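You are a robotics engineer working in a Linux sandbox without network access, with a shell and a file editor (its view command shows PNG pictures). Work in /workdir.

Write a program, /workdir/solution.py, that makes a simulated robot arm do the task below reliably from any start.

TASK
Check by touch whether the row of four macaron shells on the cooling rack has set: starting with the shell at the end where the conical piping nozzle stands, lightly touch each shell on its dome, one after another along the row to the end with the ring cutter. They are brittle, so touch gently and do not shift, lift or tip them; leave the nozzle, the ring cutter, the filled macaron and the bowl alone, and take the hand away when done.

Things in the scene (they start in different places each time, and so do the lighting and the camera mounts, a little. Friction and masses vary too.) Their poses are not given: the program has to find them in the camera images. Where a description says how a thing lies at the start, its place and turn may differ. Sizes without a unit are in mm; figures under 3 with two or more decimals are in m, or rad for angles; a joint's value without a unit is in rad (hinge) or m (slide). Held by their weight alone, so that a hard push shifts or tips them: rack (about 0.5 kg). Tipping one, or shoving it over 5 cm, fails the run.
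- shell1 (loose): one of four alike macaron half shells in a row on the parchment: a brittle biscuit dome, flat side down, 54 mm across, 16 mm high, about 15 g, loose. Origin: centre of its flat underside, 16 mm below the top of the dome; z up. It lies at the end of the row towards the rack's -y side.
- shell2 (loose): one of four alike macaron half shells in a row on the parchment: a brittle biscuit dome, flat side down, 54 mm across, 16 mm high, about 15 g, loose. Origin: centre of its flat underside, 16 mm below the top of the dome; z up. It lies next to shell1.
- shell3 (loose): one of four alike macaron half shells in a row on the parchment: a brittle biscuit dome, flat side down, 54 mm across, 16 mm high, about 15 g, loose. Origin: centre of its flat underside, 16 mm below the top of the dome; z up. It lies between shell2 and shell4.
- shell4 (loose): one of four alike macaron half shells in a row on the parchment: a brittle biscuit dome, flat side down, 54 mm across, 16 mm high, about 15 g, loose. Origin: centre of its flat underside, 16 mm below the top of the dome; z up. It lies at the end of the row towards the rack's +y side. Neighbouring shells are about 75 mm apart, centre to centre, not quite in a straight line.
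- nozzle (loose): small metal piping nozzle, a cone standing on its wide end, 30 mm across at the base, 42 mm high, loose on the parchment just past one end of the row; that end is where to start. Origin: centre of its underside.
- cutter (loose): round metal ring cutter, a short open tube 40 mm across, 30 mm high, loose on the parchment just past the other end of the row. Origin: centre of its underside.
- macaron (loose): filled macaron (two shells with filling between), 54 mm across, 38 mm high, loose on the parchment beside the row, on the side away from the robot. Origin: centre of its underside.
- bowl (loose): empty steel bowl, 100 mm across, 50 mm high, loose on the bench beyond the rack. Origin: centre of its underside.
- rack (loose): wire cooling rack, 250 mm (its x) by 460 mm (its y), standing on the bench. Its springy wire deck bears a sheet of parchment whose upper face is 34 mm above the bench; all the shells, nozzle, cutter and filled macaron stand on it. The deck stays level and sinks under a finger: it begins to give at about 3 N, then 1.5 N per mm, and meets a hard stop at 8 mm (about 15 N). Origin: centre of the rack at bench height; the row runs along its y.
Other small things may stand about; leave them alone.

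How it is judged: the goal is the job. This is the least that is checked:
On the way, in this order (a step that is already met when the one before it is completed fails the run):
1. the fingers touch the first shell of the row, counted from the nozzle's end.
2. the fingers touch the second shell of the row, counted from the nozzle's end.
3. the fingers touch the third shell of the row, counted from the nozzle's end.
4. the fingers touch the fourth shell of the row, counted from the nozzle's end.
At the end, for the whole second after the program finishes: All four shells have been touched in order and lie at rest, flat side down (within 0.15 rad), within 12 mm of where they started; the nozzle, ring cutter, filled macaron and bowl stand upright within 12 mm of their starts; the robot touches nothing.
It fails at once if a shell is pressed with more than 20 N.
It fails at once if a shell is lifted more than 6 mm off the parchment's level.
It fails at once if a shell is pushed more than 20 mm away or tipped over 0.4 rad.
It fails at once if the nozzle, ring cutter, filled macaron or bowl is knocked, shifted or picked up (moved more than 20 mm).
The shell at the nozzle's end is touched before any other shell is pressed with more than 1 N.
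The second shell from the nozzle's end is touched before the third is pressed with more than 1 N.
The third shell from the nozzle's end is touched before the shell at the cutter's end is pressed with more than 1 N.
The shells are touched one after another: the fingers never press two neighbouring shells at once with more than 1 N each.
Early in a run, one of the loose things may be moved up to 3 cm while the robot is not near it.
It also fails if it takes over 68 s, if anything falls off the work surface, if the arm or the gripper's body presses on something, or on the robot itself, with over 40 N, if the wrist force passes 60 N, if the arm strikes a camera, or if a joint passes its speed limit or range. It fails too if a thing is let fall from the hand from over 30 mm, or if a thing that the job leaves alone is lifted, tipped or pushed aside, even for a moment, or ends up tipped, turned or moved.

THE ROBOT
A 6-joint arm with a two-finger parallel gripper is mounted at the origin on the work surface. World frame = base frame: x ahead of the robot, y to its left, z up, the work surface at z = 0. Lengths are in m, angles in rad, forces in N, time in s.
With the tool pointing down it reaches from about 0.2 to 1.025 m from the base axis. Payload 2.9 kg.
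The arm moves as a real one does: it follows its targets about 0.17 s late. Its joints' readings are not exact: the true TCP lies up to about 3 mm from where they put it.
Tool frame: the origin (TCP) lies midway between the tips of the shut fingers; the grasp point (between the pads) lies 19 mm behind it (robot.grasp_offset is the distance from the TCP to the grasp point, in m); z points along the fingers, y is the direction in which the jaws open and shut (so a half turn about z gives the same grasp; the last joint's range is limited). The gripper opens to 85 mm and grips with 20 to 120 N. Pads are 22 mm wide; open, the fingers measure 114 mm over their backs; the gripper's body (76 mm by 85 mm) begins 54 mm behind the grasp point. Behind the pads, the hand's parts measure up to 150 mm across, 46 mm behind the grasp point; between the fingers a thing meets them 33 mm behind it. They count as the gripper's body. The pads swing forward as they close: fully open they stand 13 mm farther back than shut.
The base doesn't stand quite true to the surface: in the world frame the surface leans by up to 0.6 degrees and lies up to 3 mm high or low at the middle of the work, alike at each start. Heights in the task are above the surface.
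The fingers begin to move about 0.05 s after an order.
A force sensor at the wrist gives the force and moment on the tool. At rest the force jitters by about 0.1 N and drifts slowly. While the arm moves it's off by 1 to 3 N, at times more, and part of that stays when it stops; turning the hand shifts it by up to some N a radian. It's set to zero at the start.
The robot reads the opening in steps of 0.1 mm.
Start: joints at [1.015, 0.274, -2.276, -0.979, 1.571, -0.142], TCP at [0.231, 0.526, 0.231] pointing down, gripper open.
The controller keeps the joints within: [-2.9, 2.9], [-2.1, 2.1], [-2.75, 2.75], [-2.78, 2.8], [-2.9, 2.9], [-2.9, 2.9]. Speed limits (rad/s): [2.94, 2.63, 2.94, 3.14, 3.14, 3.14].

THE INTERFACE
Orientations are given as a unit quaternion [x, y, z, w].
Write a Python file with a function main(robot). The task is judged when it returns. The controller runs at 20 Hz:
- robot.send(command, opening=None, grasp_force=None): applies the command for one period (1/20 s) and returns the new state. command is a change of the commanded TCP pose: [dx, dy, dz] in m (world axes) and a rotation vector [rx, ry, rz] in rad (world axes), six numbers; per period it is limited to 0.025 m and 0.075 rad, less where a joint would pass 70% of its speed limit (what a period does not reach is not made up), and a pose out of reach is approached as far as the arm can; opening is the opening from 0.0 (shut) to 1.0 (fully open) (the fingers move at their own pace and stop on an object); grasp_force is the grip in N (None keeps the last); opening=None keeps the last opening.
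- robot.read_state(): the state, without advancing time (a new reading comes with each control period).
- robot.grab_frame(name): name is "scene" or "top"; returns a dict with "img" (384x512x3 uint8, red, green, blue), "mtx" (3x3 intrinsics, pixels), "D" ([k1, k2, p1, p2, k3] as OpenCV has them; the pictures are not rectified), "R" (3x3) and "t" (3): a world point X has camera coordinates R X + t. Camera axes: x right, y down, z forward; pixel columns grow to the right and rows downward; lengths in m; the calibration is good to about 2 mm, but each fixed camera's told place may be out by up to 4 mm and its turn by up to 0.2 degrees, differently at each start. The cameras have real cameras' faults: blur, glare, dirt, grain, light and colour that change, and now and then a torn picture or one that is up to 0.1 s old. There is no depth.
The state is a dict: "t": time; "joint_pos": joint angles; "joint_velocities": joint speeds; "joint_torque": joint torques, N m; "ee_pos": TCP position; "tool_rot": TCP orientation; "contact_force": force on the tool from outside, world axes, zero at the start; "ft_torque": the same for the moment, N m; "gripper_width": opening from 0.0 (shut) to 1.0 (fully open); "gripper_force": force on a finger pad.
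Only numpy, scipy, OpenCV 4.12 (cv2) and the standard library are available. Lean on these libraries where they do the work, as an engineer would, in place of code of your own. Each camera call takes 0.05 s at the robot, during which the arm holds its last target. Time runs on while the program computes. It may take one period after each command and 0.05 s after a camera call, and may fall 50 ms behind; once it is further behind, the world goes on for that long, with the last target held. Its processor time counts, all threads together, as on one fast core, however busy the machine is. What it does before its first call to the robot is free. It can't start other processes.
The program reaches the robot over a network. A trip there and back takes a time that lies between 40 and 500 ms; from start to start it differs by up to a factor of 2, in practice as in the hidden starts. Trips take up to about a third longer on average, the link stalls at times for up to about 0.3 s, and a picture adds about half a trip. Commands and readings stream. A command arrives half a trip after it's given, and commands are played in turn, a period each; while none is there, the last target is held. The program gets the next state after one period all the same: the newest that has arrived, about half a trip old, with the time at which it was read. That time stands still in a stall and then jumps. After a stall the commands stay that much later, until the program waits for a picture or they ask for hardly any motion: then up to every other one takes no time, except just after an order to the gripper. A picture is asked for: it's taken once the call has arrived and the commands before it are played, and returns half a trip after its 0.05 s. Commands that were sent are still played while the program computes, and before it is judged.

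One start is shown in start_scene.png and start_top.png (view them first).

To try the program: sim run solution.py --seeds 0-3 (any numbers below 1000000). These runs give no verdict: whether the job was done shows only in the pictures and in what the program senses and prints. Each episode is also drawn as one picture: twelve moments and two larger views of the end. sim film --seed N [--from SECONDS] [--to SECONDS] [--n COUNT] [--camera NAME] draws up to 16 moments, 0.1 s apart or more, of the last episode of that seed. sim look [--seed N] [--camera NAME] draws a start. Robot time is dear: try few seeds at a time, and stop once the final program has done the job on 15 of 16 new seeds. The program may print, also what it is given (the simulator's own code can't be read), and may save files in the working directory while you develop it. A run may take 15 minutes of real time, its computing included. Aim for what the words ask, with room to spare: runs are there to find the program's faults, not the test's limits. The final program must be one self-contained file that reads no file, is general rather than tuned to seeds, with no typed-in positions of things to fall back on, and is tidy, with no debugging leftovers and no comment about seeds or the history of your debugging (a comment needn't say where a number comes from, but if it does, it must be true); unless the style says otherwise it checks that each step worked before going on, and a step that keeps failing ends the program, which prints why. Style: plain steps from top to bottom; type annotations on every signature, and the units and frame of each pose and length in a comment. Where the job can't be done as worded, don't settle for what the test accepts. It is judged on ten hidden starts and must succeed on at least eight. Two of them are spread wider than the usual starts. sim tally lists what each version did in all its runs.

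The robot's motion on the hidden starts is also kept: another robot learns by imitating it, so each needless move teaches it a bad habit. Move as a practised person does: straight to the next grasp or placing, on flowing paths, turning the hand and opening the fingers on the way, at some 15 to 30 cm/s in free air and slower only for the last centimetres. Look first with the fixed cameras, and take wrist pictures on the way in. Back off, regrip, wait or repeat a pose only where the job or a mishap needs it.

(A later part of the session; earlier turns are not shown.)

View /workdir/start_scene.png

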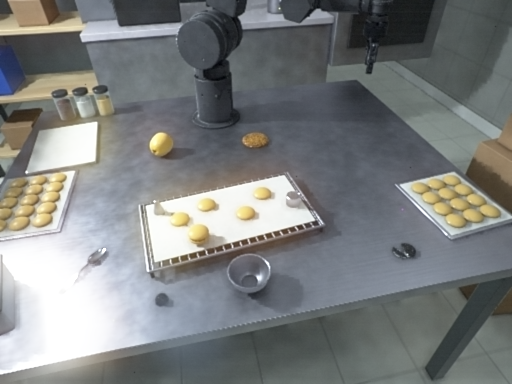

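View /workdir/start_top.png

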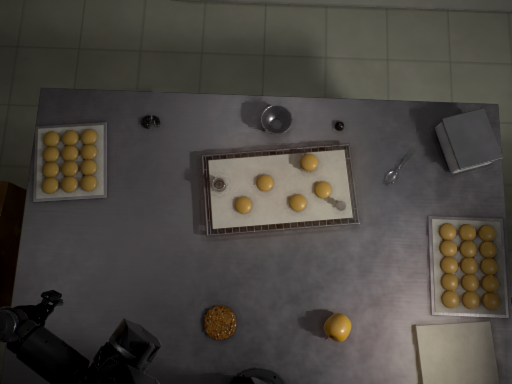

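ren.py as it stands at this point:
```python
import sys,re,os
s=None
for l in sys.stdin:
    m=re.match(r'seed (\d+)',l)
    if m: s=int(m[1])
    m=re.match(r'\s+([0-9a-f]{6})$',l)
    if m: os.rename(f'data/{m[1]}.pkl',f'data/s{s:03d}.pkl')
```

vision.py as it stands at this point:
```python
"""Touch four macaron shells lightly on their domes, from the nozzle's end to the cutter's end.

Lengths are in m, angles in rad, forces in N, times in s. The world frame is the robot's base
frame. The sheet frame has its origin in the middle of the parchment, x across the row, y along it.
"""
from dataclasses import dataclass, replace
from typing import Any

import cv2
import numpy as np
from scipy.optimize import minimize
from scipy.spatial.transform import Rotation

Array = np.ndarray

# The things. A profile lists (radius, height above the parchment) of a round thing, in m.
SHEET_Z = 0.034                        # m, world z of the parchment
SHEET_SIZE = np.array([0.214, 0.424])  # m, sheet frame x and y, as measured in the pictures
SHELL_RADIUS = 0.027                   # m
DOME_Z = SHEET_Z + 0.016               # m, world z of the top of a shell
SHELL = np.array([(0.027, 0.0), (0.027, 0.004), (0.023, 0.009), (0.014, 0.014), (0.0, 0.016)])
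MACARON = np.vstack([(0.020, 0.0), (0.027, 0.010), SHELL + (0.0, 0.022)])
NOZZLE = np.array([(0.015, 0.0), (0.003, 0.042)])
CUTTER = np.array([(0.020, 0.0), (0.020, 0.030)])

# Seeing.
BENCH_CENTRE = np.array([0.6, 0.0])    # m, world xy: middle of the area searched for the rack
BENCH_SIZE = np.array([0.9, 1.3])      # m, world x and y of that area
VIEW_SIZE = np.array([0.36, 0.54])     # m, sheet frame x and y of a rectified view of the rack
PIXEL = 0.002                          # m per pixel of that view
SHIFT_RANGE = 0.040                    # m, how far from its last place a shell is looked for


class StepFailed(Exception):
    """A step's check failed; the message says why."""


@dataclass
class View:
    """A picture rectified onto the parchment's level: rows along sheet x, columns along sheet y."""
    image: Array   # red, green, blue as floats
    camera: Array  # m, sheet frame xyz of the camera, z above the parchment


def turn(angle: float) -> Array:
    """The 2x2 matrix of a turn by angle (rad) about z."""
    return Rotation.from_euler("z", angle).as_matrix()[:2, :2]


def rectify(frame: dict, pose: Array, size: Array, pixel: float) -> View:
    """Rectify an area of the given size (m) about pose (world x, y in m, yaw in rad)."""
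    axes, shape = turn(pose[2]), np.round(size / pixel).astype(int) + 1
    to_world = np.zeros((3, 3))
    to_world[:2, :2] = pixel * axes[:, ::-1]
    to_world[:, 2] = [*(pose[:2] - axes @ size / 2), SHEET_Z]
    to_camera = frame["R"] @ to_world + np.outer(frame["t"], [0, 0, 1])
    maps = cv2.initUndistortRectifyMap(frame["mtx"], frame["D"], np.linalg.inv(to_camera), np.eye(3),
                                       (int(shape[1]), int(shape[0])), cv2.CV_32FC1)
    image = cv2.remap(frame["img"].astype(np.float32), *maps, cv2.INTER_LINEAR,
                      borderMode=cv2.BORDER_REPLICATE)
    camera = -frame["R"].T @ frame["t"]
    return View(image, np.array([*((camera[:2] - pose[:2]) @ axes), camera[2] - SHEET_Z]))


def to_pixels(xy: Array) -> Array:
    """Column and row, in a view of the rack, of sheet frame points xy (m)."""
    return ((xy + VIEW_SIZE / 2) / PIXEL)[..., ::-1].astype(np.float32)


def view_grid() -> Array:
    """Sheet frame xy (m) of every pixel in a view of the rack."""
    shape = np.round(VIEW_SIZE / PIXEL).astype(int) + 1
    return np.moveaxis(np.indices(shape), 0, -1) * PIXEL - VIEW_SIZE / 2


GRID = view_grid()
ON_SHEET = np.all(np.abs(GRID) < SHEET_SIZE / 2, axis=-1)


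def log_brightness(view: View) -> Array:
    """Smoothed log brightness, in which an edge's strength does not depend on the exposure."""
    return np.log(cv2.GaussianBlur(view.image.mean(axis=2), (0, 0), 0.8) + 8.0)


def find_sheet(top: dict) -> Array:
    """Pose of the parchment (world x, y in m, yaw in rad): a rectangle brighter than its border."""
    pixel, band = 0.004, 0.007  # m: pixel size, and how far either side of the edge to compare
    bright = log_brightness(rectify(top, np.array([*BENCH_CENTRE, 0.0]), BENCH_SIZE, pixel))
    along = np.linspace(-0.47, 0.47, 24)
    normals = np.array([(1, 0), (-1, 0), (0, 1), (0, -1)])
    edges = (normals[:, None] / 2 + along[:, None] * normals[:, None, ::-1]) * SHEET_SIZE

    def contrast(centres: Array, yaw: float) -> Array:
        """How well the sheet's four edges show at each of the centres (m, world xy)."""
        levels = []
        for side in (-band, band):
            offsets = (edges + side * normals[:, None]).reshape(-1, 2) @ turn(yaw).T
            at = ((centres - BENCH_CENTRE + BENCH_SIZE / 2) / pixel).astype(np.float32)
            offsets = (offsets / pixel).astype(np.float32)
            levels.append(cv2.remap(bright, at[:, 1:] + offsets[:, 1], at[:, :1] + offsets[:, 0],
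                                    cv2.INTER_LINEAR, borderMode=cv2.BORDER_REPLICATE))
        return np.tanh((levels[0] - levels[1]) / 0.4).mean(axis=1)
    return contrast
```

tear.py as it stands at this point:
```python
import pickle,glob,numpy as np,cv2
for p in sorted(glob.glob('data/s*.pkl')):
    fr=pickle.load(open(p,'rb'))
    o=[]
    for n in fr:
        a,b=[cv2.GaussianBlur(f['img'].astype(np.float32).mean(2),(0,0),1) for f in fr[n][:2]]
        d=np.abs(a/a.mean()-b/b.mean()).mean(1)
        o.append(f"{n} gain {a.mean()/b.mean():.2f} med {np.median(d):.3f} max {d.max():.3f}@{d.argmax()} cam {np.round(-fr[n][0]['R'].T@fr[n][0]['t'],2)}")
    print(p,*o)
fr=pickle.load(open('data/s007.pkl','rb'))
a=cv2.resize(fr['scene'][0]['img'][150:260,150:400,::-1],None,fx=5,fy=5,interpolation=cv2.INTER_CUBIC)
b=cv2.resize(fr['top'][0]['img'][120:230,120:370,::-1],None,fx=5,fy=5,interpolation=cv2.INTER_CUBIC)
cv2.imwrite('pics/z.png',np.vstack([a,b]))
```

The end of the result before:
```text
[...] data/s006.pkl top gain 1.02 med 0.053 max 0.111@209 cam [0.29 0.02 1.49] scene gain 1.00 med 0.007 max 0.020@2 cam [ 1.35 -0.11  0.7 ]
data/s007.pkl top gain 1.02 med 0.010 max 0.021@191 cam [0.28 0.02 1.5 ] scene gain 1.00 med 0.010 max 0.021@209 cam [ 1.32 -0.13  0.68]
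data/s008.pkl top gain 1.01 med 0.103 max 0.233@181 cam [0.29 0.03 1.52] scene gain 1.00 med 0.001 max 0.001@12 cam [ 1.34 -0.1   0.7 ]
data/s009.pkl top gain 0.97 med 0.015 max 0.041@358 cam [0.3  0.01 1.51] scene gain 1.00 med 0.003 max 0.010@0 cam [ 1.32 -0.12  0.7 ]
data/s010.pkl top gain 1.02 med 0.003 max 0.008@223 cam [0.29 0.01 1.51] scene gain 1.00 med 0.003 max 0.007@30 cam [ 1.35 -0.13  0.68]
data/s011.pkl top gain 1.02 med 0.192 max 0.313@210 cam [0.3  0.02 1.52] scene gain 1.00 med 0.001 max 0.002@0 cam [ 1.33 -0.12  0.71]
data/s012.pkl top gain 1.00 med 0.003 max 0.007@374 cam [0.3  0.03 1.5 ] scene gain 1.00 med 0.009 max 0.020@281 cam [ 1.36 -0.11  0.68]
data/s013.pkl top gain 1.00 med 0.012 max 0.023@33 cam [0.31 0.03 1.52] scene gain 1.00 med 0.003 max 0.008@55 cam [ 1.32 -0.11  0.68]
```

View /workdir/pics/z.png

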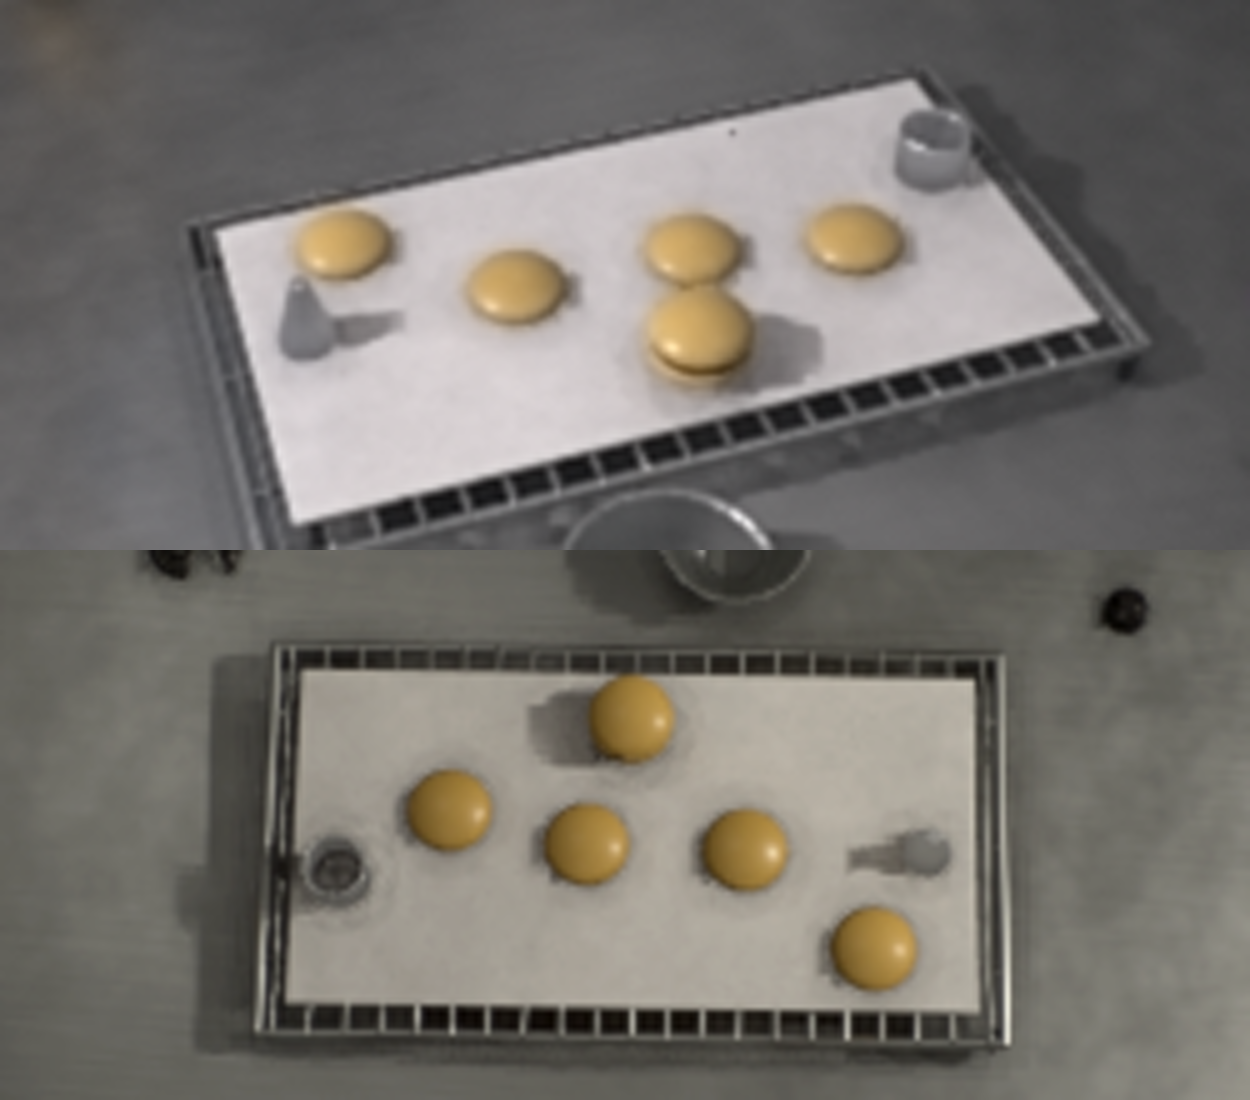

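```bash
cd /workdir; python3 - <<'E'
s=open('vision.py').read()
s=s[:s.index('def find_sheet')]
s+='''def sample(image: Array, pixels: Array) -> Array:
    """Values of image at a 2-D array of (column, row) places; zero outside it."""
    return cv2.remap(image, pixels.astype(np.float32), None, cv2.INTER_LINEAR)


def edge_field(view: View, half_strength: float) -> Array:
    """Brightness gradient along (columns, rows), with its length squashed into 0..1."""
    bright = log_brightness(view)
    slope = np.dstack([cv2.Sobel(bright, -1, 1, 0), cv2.Sobel(bright, -1, 0, 1)]) / 8
    return slope / (np.linalg.norm(slope, axis=2, keepdims=True) + half_strength)


def find_sheet(top: dict) -> Array:
    """Pose of the parchment (world x, y in m, yaw in rad): a rectangle brighter than its border."""
    pixel = 0.005  # m
    edges = edge_field(rectify(top, np.array([*BENCH_CENTRE, 0.0]), BENCH_SIZE, pixel), 0.05)
    inward = np.array([(1, 0), (-1, 0), (0, 1), (0, -1)]).repeat(16, axis=0)
    along = np.tile(np.linspace(-0.47, 0.47, 16), 4)[:, None] * inward[:, ::-1]
    border = (along - inward / 2) * SHEET_SIZE  # m, sheet frame

    def fit(centres: Array, yaw: float) -> Array:
        """Mean inward edge strength round the border, for each of centres (m, world xy)."""
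        corner = (centres - BENCH_CENTRE + BENCH_SIZE / 2)[:, None, ::-1] / pixel
        offsets = (border @ turn(yaw).T)[:, ::-1] / pixel
        found = sample(edges, corner.astype(np.float32) + offsets.astype(np.float32))
        normals = (inward @ turn(yaw).T)[:, ::-1].astype(np.float32)
        return found.reshape(len(centres), -1) @ normals.ravel() / len(border)

    centres = BENCH_CENTRE + np.mgrid[-0.28:0.28:0.008, -0.36:0.36:0.008].reshape(2, -1).T
    yaws = np.radians(np.arange(-60, 61, 4))
    scores = np.array([fit(centres, yaw) for yaw in yaws])
    best_yaw, best_centre = np.unravel_index(scores.argmax(), scores.shape)
    guess = np.array([*centres[best_centre], yaws[best_yaw]])
    simplex = guess + np.vstack([np.zeros(3), np.diag([0.004, 0.004, 0.02])])
    best = minimize(lambda pose: -fit(pose[None, :2], pose[2])[0], guess, method="Nelder-Mead",
                    options={"initial_simplex": simplex, "xatol": 5e-4, "fatol": 1e-3})
    DBG['sheet']=-best.fun
    if -best.fun < 0.3:
        raise StepFailed("the parchment is not in the top picture")
    return best.x


def biscuit_map(view: View) -> Array:
    """+1 where the view has the biscuits' yellow, -1 where it has the parchment's colour."""
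    image = cv2.GaussianBlur(view.image, (0, 0), 1.0) + 8.0
    yellow = 1.0 - image[..., 2] / image[..., :2].mean(axis=2)
    paper, biscuit = np.percentile(yellow[ON_SHEET], [40, 94])
    DBG['yel']=biscuit-paper
    return np.clip(2 * (yellow - paper) / max(biscuit - paper, 0.05) - 1, -1, 1).astype(np.float32)


def rings(profile: Array) -> Array:
    """Points (m, xyz about the thing's origin) round each ring of a profile."""
    angles = np.linspace(0, 2 * np.pi, 24, endpoint=False)
    return np.array([np.c_[radius * np.cos(angles), radius * np.sin(angles), np.full(24, z)]
                     for radius, z in profile])


def cast(view: View, points: Array) -> Array:
    """Where points (m, sheet frame xyz) appear on the parchment's level (m, sheet frame xy)."""
    stretch = view.camera[2] / (view.camera[2] - points[..., 2:])
    return view.camera[:2] + (points[..., :2] - view.camera[:2]) * stretch


def silhouette(view: View, profiles: list[Array], places: Array) -> Array:
    """Mask (0..1) of round things with the given profiles standing at places (m, sheet frame xy)."""
    mask = np.zeros(view.image.shape[:2], np.uint8)
    for profile, place in zip(profiles, places):
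        outline = cv2.convexHull(to_pixels(cast(view, rings(profile).reshape(-1, 3) + [*place, 0])))
        cv2.fillConvexPoly(mask, np.round(16 * outline).astype(np.int32), 255, cv2.LINE_AA, 4)
    return mask.astype(np.float32) / 255


def best_shift(evidence: Array, mask: Array, reach: float) -> tuple[Array, float]:
    """The shift (m, sheet frame xy) up to reach that lays mask on the most evidence, and its mean."""
    margin = round(reach / PIXEL)
    left, top, width, height = cv2.boundingRect((mask > 0).astype(np.uint8))
    area = np.pad(evidence, margin)[top:top + height + 2 * margin, left:left + width + 2 * margin]
    scores = cv2.matchTemplate(area, mask[top:top + height, left:left + width], cv2.TM_CCORR)
    scores = cv2.resize(scores / mask.sum(), None, fx=3, fy=3, interpolation=cv2.INTER_CUBIC)
    _, score, _, (column, row) = cv2.minMaxLoc(scores)
    return ((np.array([row, column]) - 1) / 3 - margin) * PIXEL, score


def find_biscuits(top: View) -> Array:
    """Middles of the five yellow discs seen from above (m, sheet frame xy on the parchment's level)."""
    size = 2 * round(SHELL_RADIUS / PIXEL) - 1
    disc = cv2.getStructuringElement(cv2.MORPH_ELLIPSE, (size, size)).astype(np.float32)
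    scores = np.where(ON_SHEET, cv2.filter2D(biscuit_map(top), -1, disc / disc.sum()), -1.0)
    found = []
    DBG['disc']=[]
    while len(found) < 5:
        DBG['disc'].append(round(float(scores.max()),2))
        if scores.max() < 0.2:
            raise StepFailed(f"only {len(found)} of the five biscuits are in the top picture")
        found.append(GRID[np.unravel_index(scores.argmax(), scores.shape)])
        scores[np.linalg.norm(GRID - found[-1], axis=2) < 1.7 * SHELL_RADIUS] = -1.0
    DBG['disc'].append(round(float(scores.max()),2))
    return np.array(found)


def tell_apart(discs: Array, top: View, scene: View) -> tuple[Array, Array]:
    """Find which disc is the tall, filled macaron, by how each choice fits the slanting scene view.

    Returns the places by the top camera (m, sheet frame xy) of the shells in order of y and then
    the macaron, and the shift (m, sheet frame xy) from there to where the scene camera has them.
    """
    evidence, choices = biscuit_map(scene), []
    for tall in range(5):
        shells = np.delete(discs, tall, axis=0)
        seen = np.vstack([shells[shells[:, 1].argsort()], discs[tall]])
        heights = np.array([[0.004]] * 4 + [[0.022]])  # m, of the middle of each outline
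        places = seen + (top.camera[:2] - seen) * heights / top.camera[2]
        mask = silhouette(scene, BISCUITS, places)
        shift, score = best_shift(evidence, mask, 0.020)
        choices.append((score * mask.sum() * PIXEL ** 2, places, shift))
    choices.sort(key=lambda choice: -choice[0])
    DBG['tall']=np.round([c[0]*1e6 for c in choices[:2]])
    if choices[0][0] - choices[1][0] < 3e-4:  # m^2 of outline
        raise StepFailed("the filled macaron can't be told from the shells")
    return choices[0][1:]


def outline_fit(view: View, edges: Array, profile: Array, places: Array) -> Array:
    """How well edges follow the outline of a metal thing at each of places (m, sheet frame xy)."""
    middle = np.array([*places.mean(axis=0), 0.0])
    points = rings(profile).reshape(-1, 3)
    hull = cv2.convexHull(cast(view, points + middle).astype(np.float32), returnPoints=False)[:, 0]
    loop = points[np.r_[hull, hull[0]]]
    run = np.r_[0, np.linalg.norm(np.diff(cast(view, loop + middle), axis=0), axis=1).cumsum()]
    outline = interp1d(run, loop, axis=0)(np.linspace(0, run[-1], 28, endpoint=False))
    drawn = to_pixels(cast(view, outline + middle))
    tangents = np.roll(drawn, -1, axis=0) - np.roll(drawn, 1, axis=0)
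    tangents /= np.linalg.norm(tangents, axis=1, keepdims=True)
    found = sample(edges, to_pixels(cast(view, outline + np.pad(places, ((0, 0), (0, 1)))[:, None])))
    across = found[..., 0] * tangents[:, 1] - found[..., 1] * tangents[:, 0]
    return (np.abs(across) - np.abs((found * tangents).sum(axis=2))).mean(axis=1)


def find_nozzle_end(views: list[View], shifts: list[Array], biscuits: Array) -> int:
    """+1 if the nozzle stands at the sheet's +y end and the cutter at its -y end, else -1.

    biscuits are places by the top camera and shifts lead from those to each view's own
    (m, sheet frame xy).
    """
    edges = []
    for view, shift in zip(views, shifts):
        covered = cv2.dilate(silhouette(view, BISCUITS, biscuits + shift), np.ones((5, 5)))
        inside = np.all(np.abs(GRID - shift) < SHEET_SIZE / 2 - 0.004, axis=2)
        edges.append(edge_field(view, 0.03) * (inside * (1 - covered))[..., None])
    cone_over_ring = {}
    DBG['metal']=[]
    for end in (1, -1):
        places = np.mgrid[-0.102:0.103:0.003, 0.090:0.208:0.003].reshape(2, -1).T * (1, end)
        places = places[cdist(places, biscuits).min(axis=1) > 0.038]
        fits = [sum(outline_fit(view, field, profile, places + shift)
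                    for view, field, shift in zip(views, edges, shifts))
                    for profile in (NOZZLE, CUTTER)]
        DBG['metal']+=[(places[f.argmax()],f.max()) for f in fits]
        cone, ring = [f.max() for f in fits]
        cone_over_ring[end] = cone - ring
    lead = cone_over_ring[1] - cone_over_ring[-1]
    DBG['lead']=lead
    if abs(lead) < 0.1:
        raise StepFailed("the nozzle can't be told from the ring cutter")
    return int(np.sign(lead))
'''
s=s.replace("\n# Seeing.","BISCUITS = [SHELL] * 4 + [MACARON]\nDBG={}\n\n# Seeing.").replace("from scipy.optimize","from scipy.interpolate import interp1d\nfrom scipy.spatial.distance import cdist\nfrom scipy.optimize")
open('vision.py','w').write(s)
E
cat > tv.py <<'E'
import pickle,glob,time,sys,cv2,numpy as np
cv2.setNumThreads(1)
import vision as V
np.set_printoptions(precision=3,suppress=True,linewidth=200)
tiles=[]
for p in sorted(glob.glob('data/s*.pkl')):
    fr=pickle.load(open(p,'rb')); t0=time.process_time()
    pose=V.find_sheet(fr['top'][0]); t1=time.process_time()
    top,scene=[V.rectify(fr[n][0],pose,V.VIEW_SIZE,V.PIXEL) for n in('top','scene')]
    d=V.find_biscuits(top); b,sh=V.tell_apart(d,top,scene)
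    try: e=V.find_nozzle_end([top,scene],[np.zeros(2),sh],b)
    except V.StepFailed: e=0
    D=V.DBG
    print(p[5:9],pose,f"sheet {D['sheet']:.2f}",D['disc'],D['tall'],'shift',np.round(sh*1e3),'end',e,np.array([m[1] for m in D['metal']]),f"lead {D['lead']:.2f} t {t1-t0:.2f} {time.process_time()-t1:.2f}")
    print('      x',np.round(b[:,0]*1e3),'y',np.round(b[:,1]*1e3),'noz',D['metal'][0 if e>0 else 2][0]*1e3,'cut',D['metal'][3 if e>0 else 1][0]*1e3)
    row=[]
    for v,s in((top,0),(scene,sh)):
        im=cv2.resize(np.clip(v.image*220/np.percentile(v.image,97),0,255).astype(np.uint8)[...,::-1],None,fx=1.5,fy=1.5)
        for prof,pl,c in [(V.SHELL,x,(0,160,0)) for x in b[:4]]+[(V.MACARON,b[4],(0,0,255)),(V.NOZZLE,D['metal'][0 if e>0 else 2][0],(255,0,0)),(V.CUTTER,D['metal'][3 if e>0 else 1][0],(255,0,255))]:
            m=cv2.resize(V.silhouette(v,[prof],[pl+s]),None,fx=1.5,fy=1.5)>.5
            cv2.drawContours(im,cv2.findContours(m.astype(np.uint8),0,1)[0],-1,c,1)
        row.append(im[30:-30])
    tiles.append(np.hstack(row))
if len(tiles)%2: tiles.append(tiles[0]*0)
cv2.imwrite('pics/v.png',np.vstack([np.hstack(tiles[i:i+2]) for i in range(0,len(tiles),2)]))
E
python3 tv.py
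```

View /workdir/pics/v.png

```text
s000 [ 0.527 -0.022 -0.437] sheet 0.80 [0.88, 0.86, 0.85, 0.77, 0.3, -0.7] [9343. 6271.] shift [-3. -1.] end 1 [0.73  0.357 0.692 0.675] lead 0.36 t 1.42 0.45
      x [ 35. -50. -35. -15.  73.] y [-82. -60.  24. 135.  36.] noz [ 75. 135.] cut [ -27. -183.]
s001 [0.642 0.121 0.131] sheet 0.85 [0.87, 0.81, 0.81, 0.79, 0.79, -0.71] [8768. 5570.] shift [ 5. -5.] end -1 [0.542 0.791 1.01  0.533] lead -0.73 t 1.45 0.44
      x [-31.  39. -69. -13.  67.] y [-90. -62.  16.  78. 112.] noz [  42. -171.] cut [ 30. 183.]
s002 [ 0.57   0.032 -0.162] sheet 0.80 [0.86, 0.84, 0.81, 0.8, 0.78, -0.57] [9505. 6955.] shift [-7. -1.] end 1 [0.835 0.483 0.853 0.983] lead 0.48 t 1.35 0.43
      x [-39.  47. -63. -41.  65.] y [-110.   -6.   12.  100.  -94.] noz [ 42. 153.] cut [  -6. -180.]
s003 [ 0.567 -0.033  0.392] sheet 0.85 [0.84, 0.8, 0.8, 0.77, 0.77, -0.62] [9002. 6335.] shift [4. 1.] end -1 [0.712 0.882 1.023 0.431] lead -0.76 t 1.47 0.44
      x [-21.   9. -56. -34.  66.] y [-133.  -34.   20.  118.   51.] noz [  33. -189.] cut [ 24. 183.]
s004 [ 0.657 -0.067 -0.434] sheet 0.80 [0.88, 0.81, 0.8, 0.8, 0.8, -0.49] [8741. 6184.] shift [-1. -1.] end -1 [0.77  0.883 0.859 0.323] lead -0.65 t 1.45 0.44
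      x [-33. -61. -13. -17.  66.] y [-114.  -38.   36.  117.  -64.] noz [  -3. -186.] cut [  0. 183.]
s005 [ 0.521 -0.063 -0.   ] sheet 0.87 [0.86, 0.78, 0.77, 0.77, 0.74, -0.73] [9011. 6388.] shift [ 1. -3.] end 1 [1.138 0.463 0.641 0.886] lead 0.92 t 1.44 0.45
      x [-29.  41.  19. -39.  74.] y [-113.  -30.   48.  140. -115.] noz [ 84. 111.] cut [   3. -180.]
s006 [ 0.657 -0.148  0.069] sheet 0.73 [0.83, 0.79, 0.79, 0.78, 0.76, -0.65] [9569. 6775.] shift [ 1. -3.] end 1 [0.708 0.402 0.721 0.641] lead 0.23 t 1.60 0.45
      x [-17. -55.  -5.  61.  64.] y [-109.  -43.   52.  114.  -11.] noz [ -3. 168.] cut [  12. -180.]
s007 [0.661 0.07  0.074] sheet 0.83 [0.89, 0.79, 0.79, 0.78, 0.77, -0.7] [9250. 6013.] shift [-1.  3.] end -1 [0.781 0.914 0.946 0.427] lead -0.65 t 1.56 0.45
      x [-69.  -7.  -5.  15.  71.] y [-148.  -68.   30.  116.    4.] noz [  -6. -183.] cut [-27. 183.]
s008 [0.599 0.216 0.053] sheet 0.78 [0.89, 0.83, 0.81, 0.79, 0.77, -0.66] [9446. 6242.] shift [ 7. -1.] end 1 [0.673 0.491 0.881 0.872] lead 0.17 t 1.62 0.45
      x [-67.  -9.  35. -69.  70.] y [-122.  -30.   81.  111.  -10.] noz [-60. 183.] cut [  27. -183.]
s009 [ 0.623  0.035 -0.038] sheet 0.84 [0.85, 0.78, 0.78, 0.77, 0.75, -0.74] [8966. 6422.] shift [-7. -1.] end 1 [0.458 0.496 0.8   0.984] lead 0.15 t 1.65 0.46
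      x [-43.  39. -63.  25.  74.] y [-76. -10.  34. 167. -97.] noz [84. 90.] cut [ -12. -180.]
s010 [ 0.582 -0.073 -0.214] sheet 0.77 [0.85, 0.79, 0.77, 0.76, 0.76, -0.67] [9382. 6388.] shift [7. 1.] end 1 [0.856 0.412 0.717 0.769] lead 0.50 t 1.66 0.45
      x [ 73. -57. -15.  41.  66.] y [-158.  -96.  -10.  132.   44.] noz [ -9. 183.] cut [ -12. -177.]
s011 [ 0.621  0.049 -0.386] sheet 0.74 [0.86, 0.82, 0.8, 0.77, 0.64, -0.56] [9144. 6636.] shift [ 7. -3.] end -1 [0.642 0.934 0.962 0.441] lead -0.81 t 2.00 0.44
      x [-69. -21.  49. -29.  73.] y [-120.  -52.   57.   93.  -89.] noz [  48. -171.] cut [ -6. 180.]
s012 [ 0.497  0.011 -0.132] sheet 0.85 [0.84, 0.79, 0.79, 0.78, 0.74, -0.79] [8444. 5456.] shift [ 7. -5.] end -1 [0.594 0.794 0.888 0.461] lead -0.63 t 1.65 0.47
      x [-46. -46.  31. -62.  70.] y [-166.  -40.   66.   98.  -67.] noz [  60. -165.] cut [-27. 180.]
s013 [ 0.583  0.126 -0.102] sheet 0.80 [0.87, 0.81, 0.81, 0.8, 0.75, -0.72] [9441. 6521.] shift [-7. -5.] end 1 [1.03  0.5   0.675 1.105] lead 0.96 t 1.63 0.45
      x [-61.  13. -43. -17.  75.] y [-120.  -34.   28.  115.  -91.] noz [-42. 186.] cut [ -12. -180.]
```

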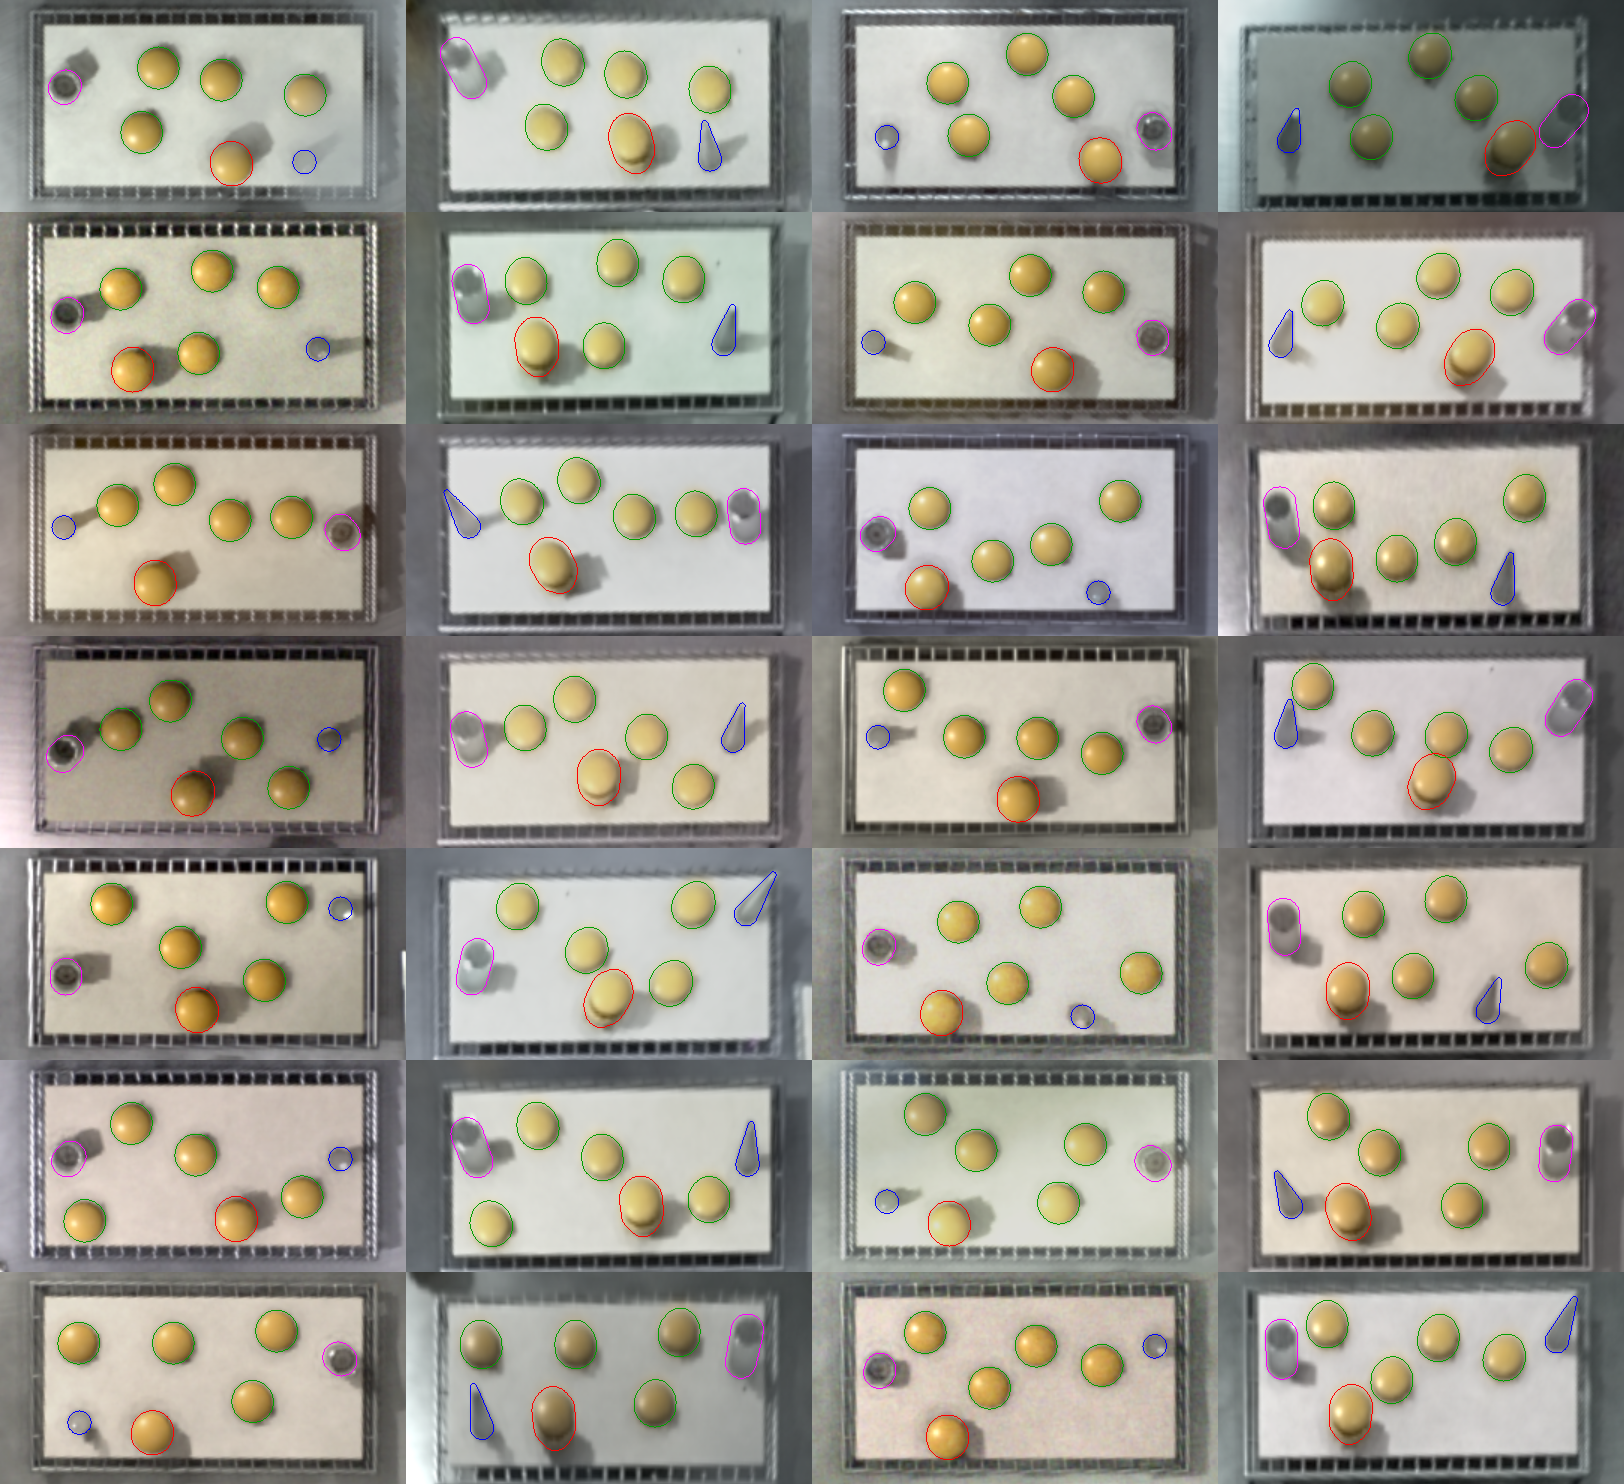

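```bash
cd /workdir; cat > watch.py <<'E'
import numpy as np, pickle, os, cv2
def main(robot):
    fr={n:[robot.grab_frame(n) for _ in range(2)] for n in ("top","scene")}
    k=os.urandom(3).hex()
    def g(f):
        a=np.log(cv2.GaussianBlur(f['img'].astype(np.float32),(0,0),1.5)+10); return a-cv2.blur(a,(41,41))
    prev=g(fr['top'][0]); out=[]
    while robot.read_state()['t']<10:
        for _ in range(4): s=robot.send([0]*6)
        f=robot.grab_frame('top'); fr['top'].append(f); c=g(f)
        d=cv2.blur(np.abs(c-prev).max(2),(7,7))[80:280,100:420]; prev=c
        out.append(f"{s['t']:.1f}:{d.max():.2f}")
    pickle.dump(fr,open(f"data/{k}.pkl","wb"))
    print(k); print(*out)
E
sim run watch.py --seeds 14-19 | tee log.txt | python3 ren.py; cat log.txt
```

```text
seed 14: ran (11.5 s)
  peaks (forces smoothed over 0.04 s; joint_speed as a share of its limit): {'wrist_N': 0.02, 'joint_speed': 0.0}
  printed:
    f08ac3
    0.8:0.13 1.2:0.03 1.5:0.03 1.9:0.03 2.3:0.02 2.6:0.02 3.0:0.02 3.4:0.02 3.7:0.03 4.1:0.03 4.5:0.02 4.9:0.09 5.2:0.04 5.6:0.05 6.0:0.03 6.3:0.02 6.7:0.03 7.0:0.08 7.4:0.07 7.8:0.03 8.2:0.02 8.5:0.02 8.9:0.02 9.3:0.04 9.6:0.04 10.0:0.03
seed 15: ran (11.44 s)
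  peaks (forces smoothed over 0.04 s; joint_speed as a share of its limit): {'wrist_N': 0.02, 'joint_speed': 0.0}
  printed:
    c2489d
    0.9:0.02 1.2:0.02 1.6:0.02 2.0:0.02 2.4:0.02 2.8:0.02 3.2:0.02 3.6:0.02 4.0:0.02 4.3:0.02 4.7:0.04 5.1:0.04 5.5:0.02 5.9:0.02 6.3:0.03 6.6:0.02 7.2:0.01 7.6:0.02 8.0:0.02 8.4:0.02 8.8:0.02 9.1:0.02 9.5:0.02 9.9:0.02
seed 16: ran (11.47 s)
  peaks (forces smoothed over 0.04 s; joint_speed as a share of its limit): {'wrist_N': 0.02, 'joint_speed': 0.0}
  printed:
    98a8a7
    0.8:0.13 1.3:0.12 1.6:0.12 2.0:0.09 2.3:0.12 2.7:0.12 3.1:0.14 3.5:0.10 3.8:0.09 4.2:0.10 4.6:0.15 4.9:0.13 5.3:0.14 5.7:0.08 6.0:0.09 6.4:0.10 6.8:0.11 7.2:0.07 7.5:0.08 7.9:0.11 8.3:0.11 8.7:0.10 9.2:0.06 9.6:0.08 10.0:0.09
seed 17: ran (11.34 s)
  peaks (forces smoothed over 0.04 s; joint_speed as a share of its limit): {'wrist_N': 0.02, 'joint_speed': 0.0}
  printed:
    f01811
    0.7:0.02 1.1:0.02 1.4:0.04 1.7:0.03 2.1:0.03 2.4:0.03 2.7:0.01 3.1:0.02 3.4:0.03 3.8:0.02 4.1:0.03 4.4:0.03 4.8:0.01 5.1:0.03 5.4:0.03 5.8:0.03 6.1:0.01 6.5:0.01 6.8:0.04 7.2:0.03 7.5:0.02 7.9:0.03 8.2:0.02 8.5:0.02 8.9:0.03 9.2:0.01 9.6:0.02 9.9:0.03
seed 18: ran (11.66 s)
  peaks (forces smoothed over 0.04 s; joint_speed as a share of its limit): {'wrist_N': 0.02, 'joint_speed': 0.0}
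  printed:
    50d499
    0.8:0.03 1.2:0.02 1.6:0.02 1.9:0.02 2.3:0.02 2.9:0.02 3.2:0.02 3.6:0.02 4.0:0.02 4.3:0.02 4.7:0.02 5.0:0.01 5.4:0.01 5.8:0.02 6.1:0.02 6.5:0.01 6.8:0.01 7.2:0.02 7.6:0.02 7.9:0.01 8.3:0.01 8.7:0.02 9.0:0.02 9.4:0.02 9.8:0.02 10.2:0.03
seed 19: ran (11.37 s)
  peaks (forces smoothed over 0.04 s; joint_speed as a share of its limit): {'wrist_N': 0.02, 'joint_speed': 0.0}
  printed:
    03a8a2
    0.9:0.01 1.2:0.01 1.5:0.01 1.9:0.01 2.2:0.02 2.4:0.02 3.0:0.01 3.4:0.01 3.8:0.01 4.1:0.02 4.4:0.03 4.8:0.01 5.1:0.02 5.5:0.02 5.8:0.01 6.1:0.01 6.5:0.01 6.8:0.01 7.2:0.01 7.5:0.01 7.9:0.01 8.2:0.01 8.5:0.01 8.9:0.01 9.2:0.01 9.6:0.03 9.9:0.04
seed 14 drawn, picture: /workdir/pics/film_20_14.png
seed 15 drawn, picture: /workdir/pics/film_20_15.png
seed 16 drawn, picture: /workdir/pics/film_20_16.png
seed 17 drawn, picture: /workdir/pics/film_20_17.png
seed 18 drawn, picture: /workdir/pics/film_20_18.png
seed 19 drawn, picture: /workdir/pics/film_20_19.png
6 run
```

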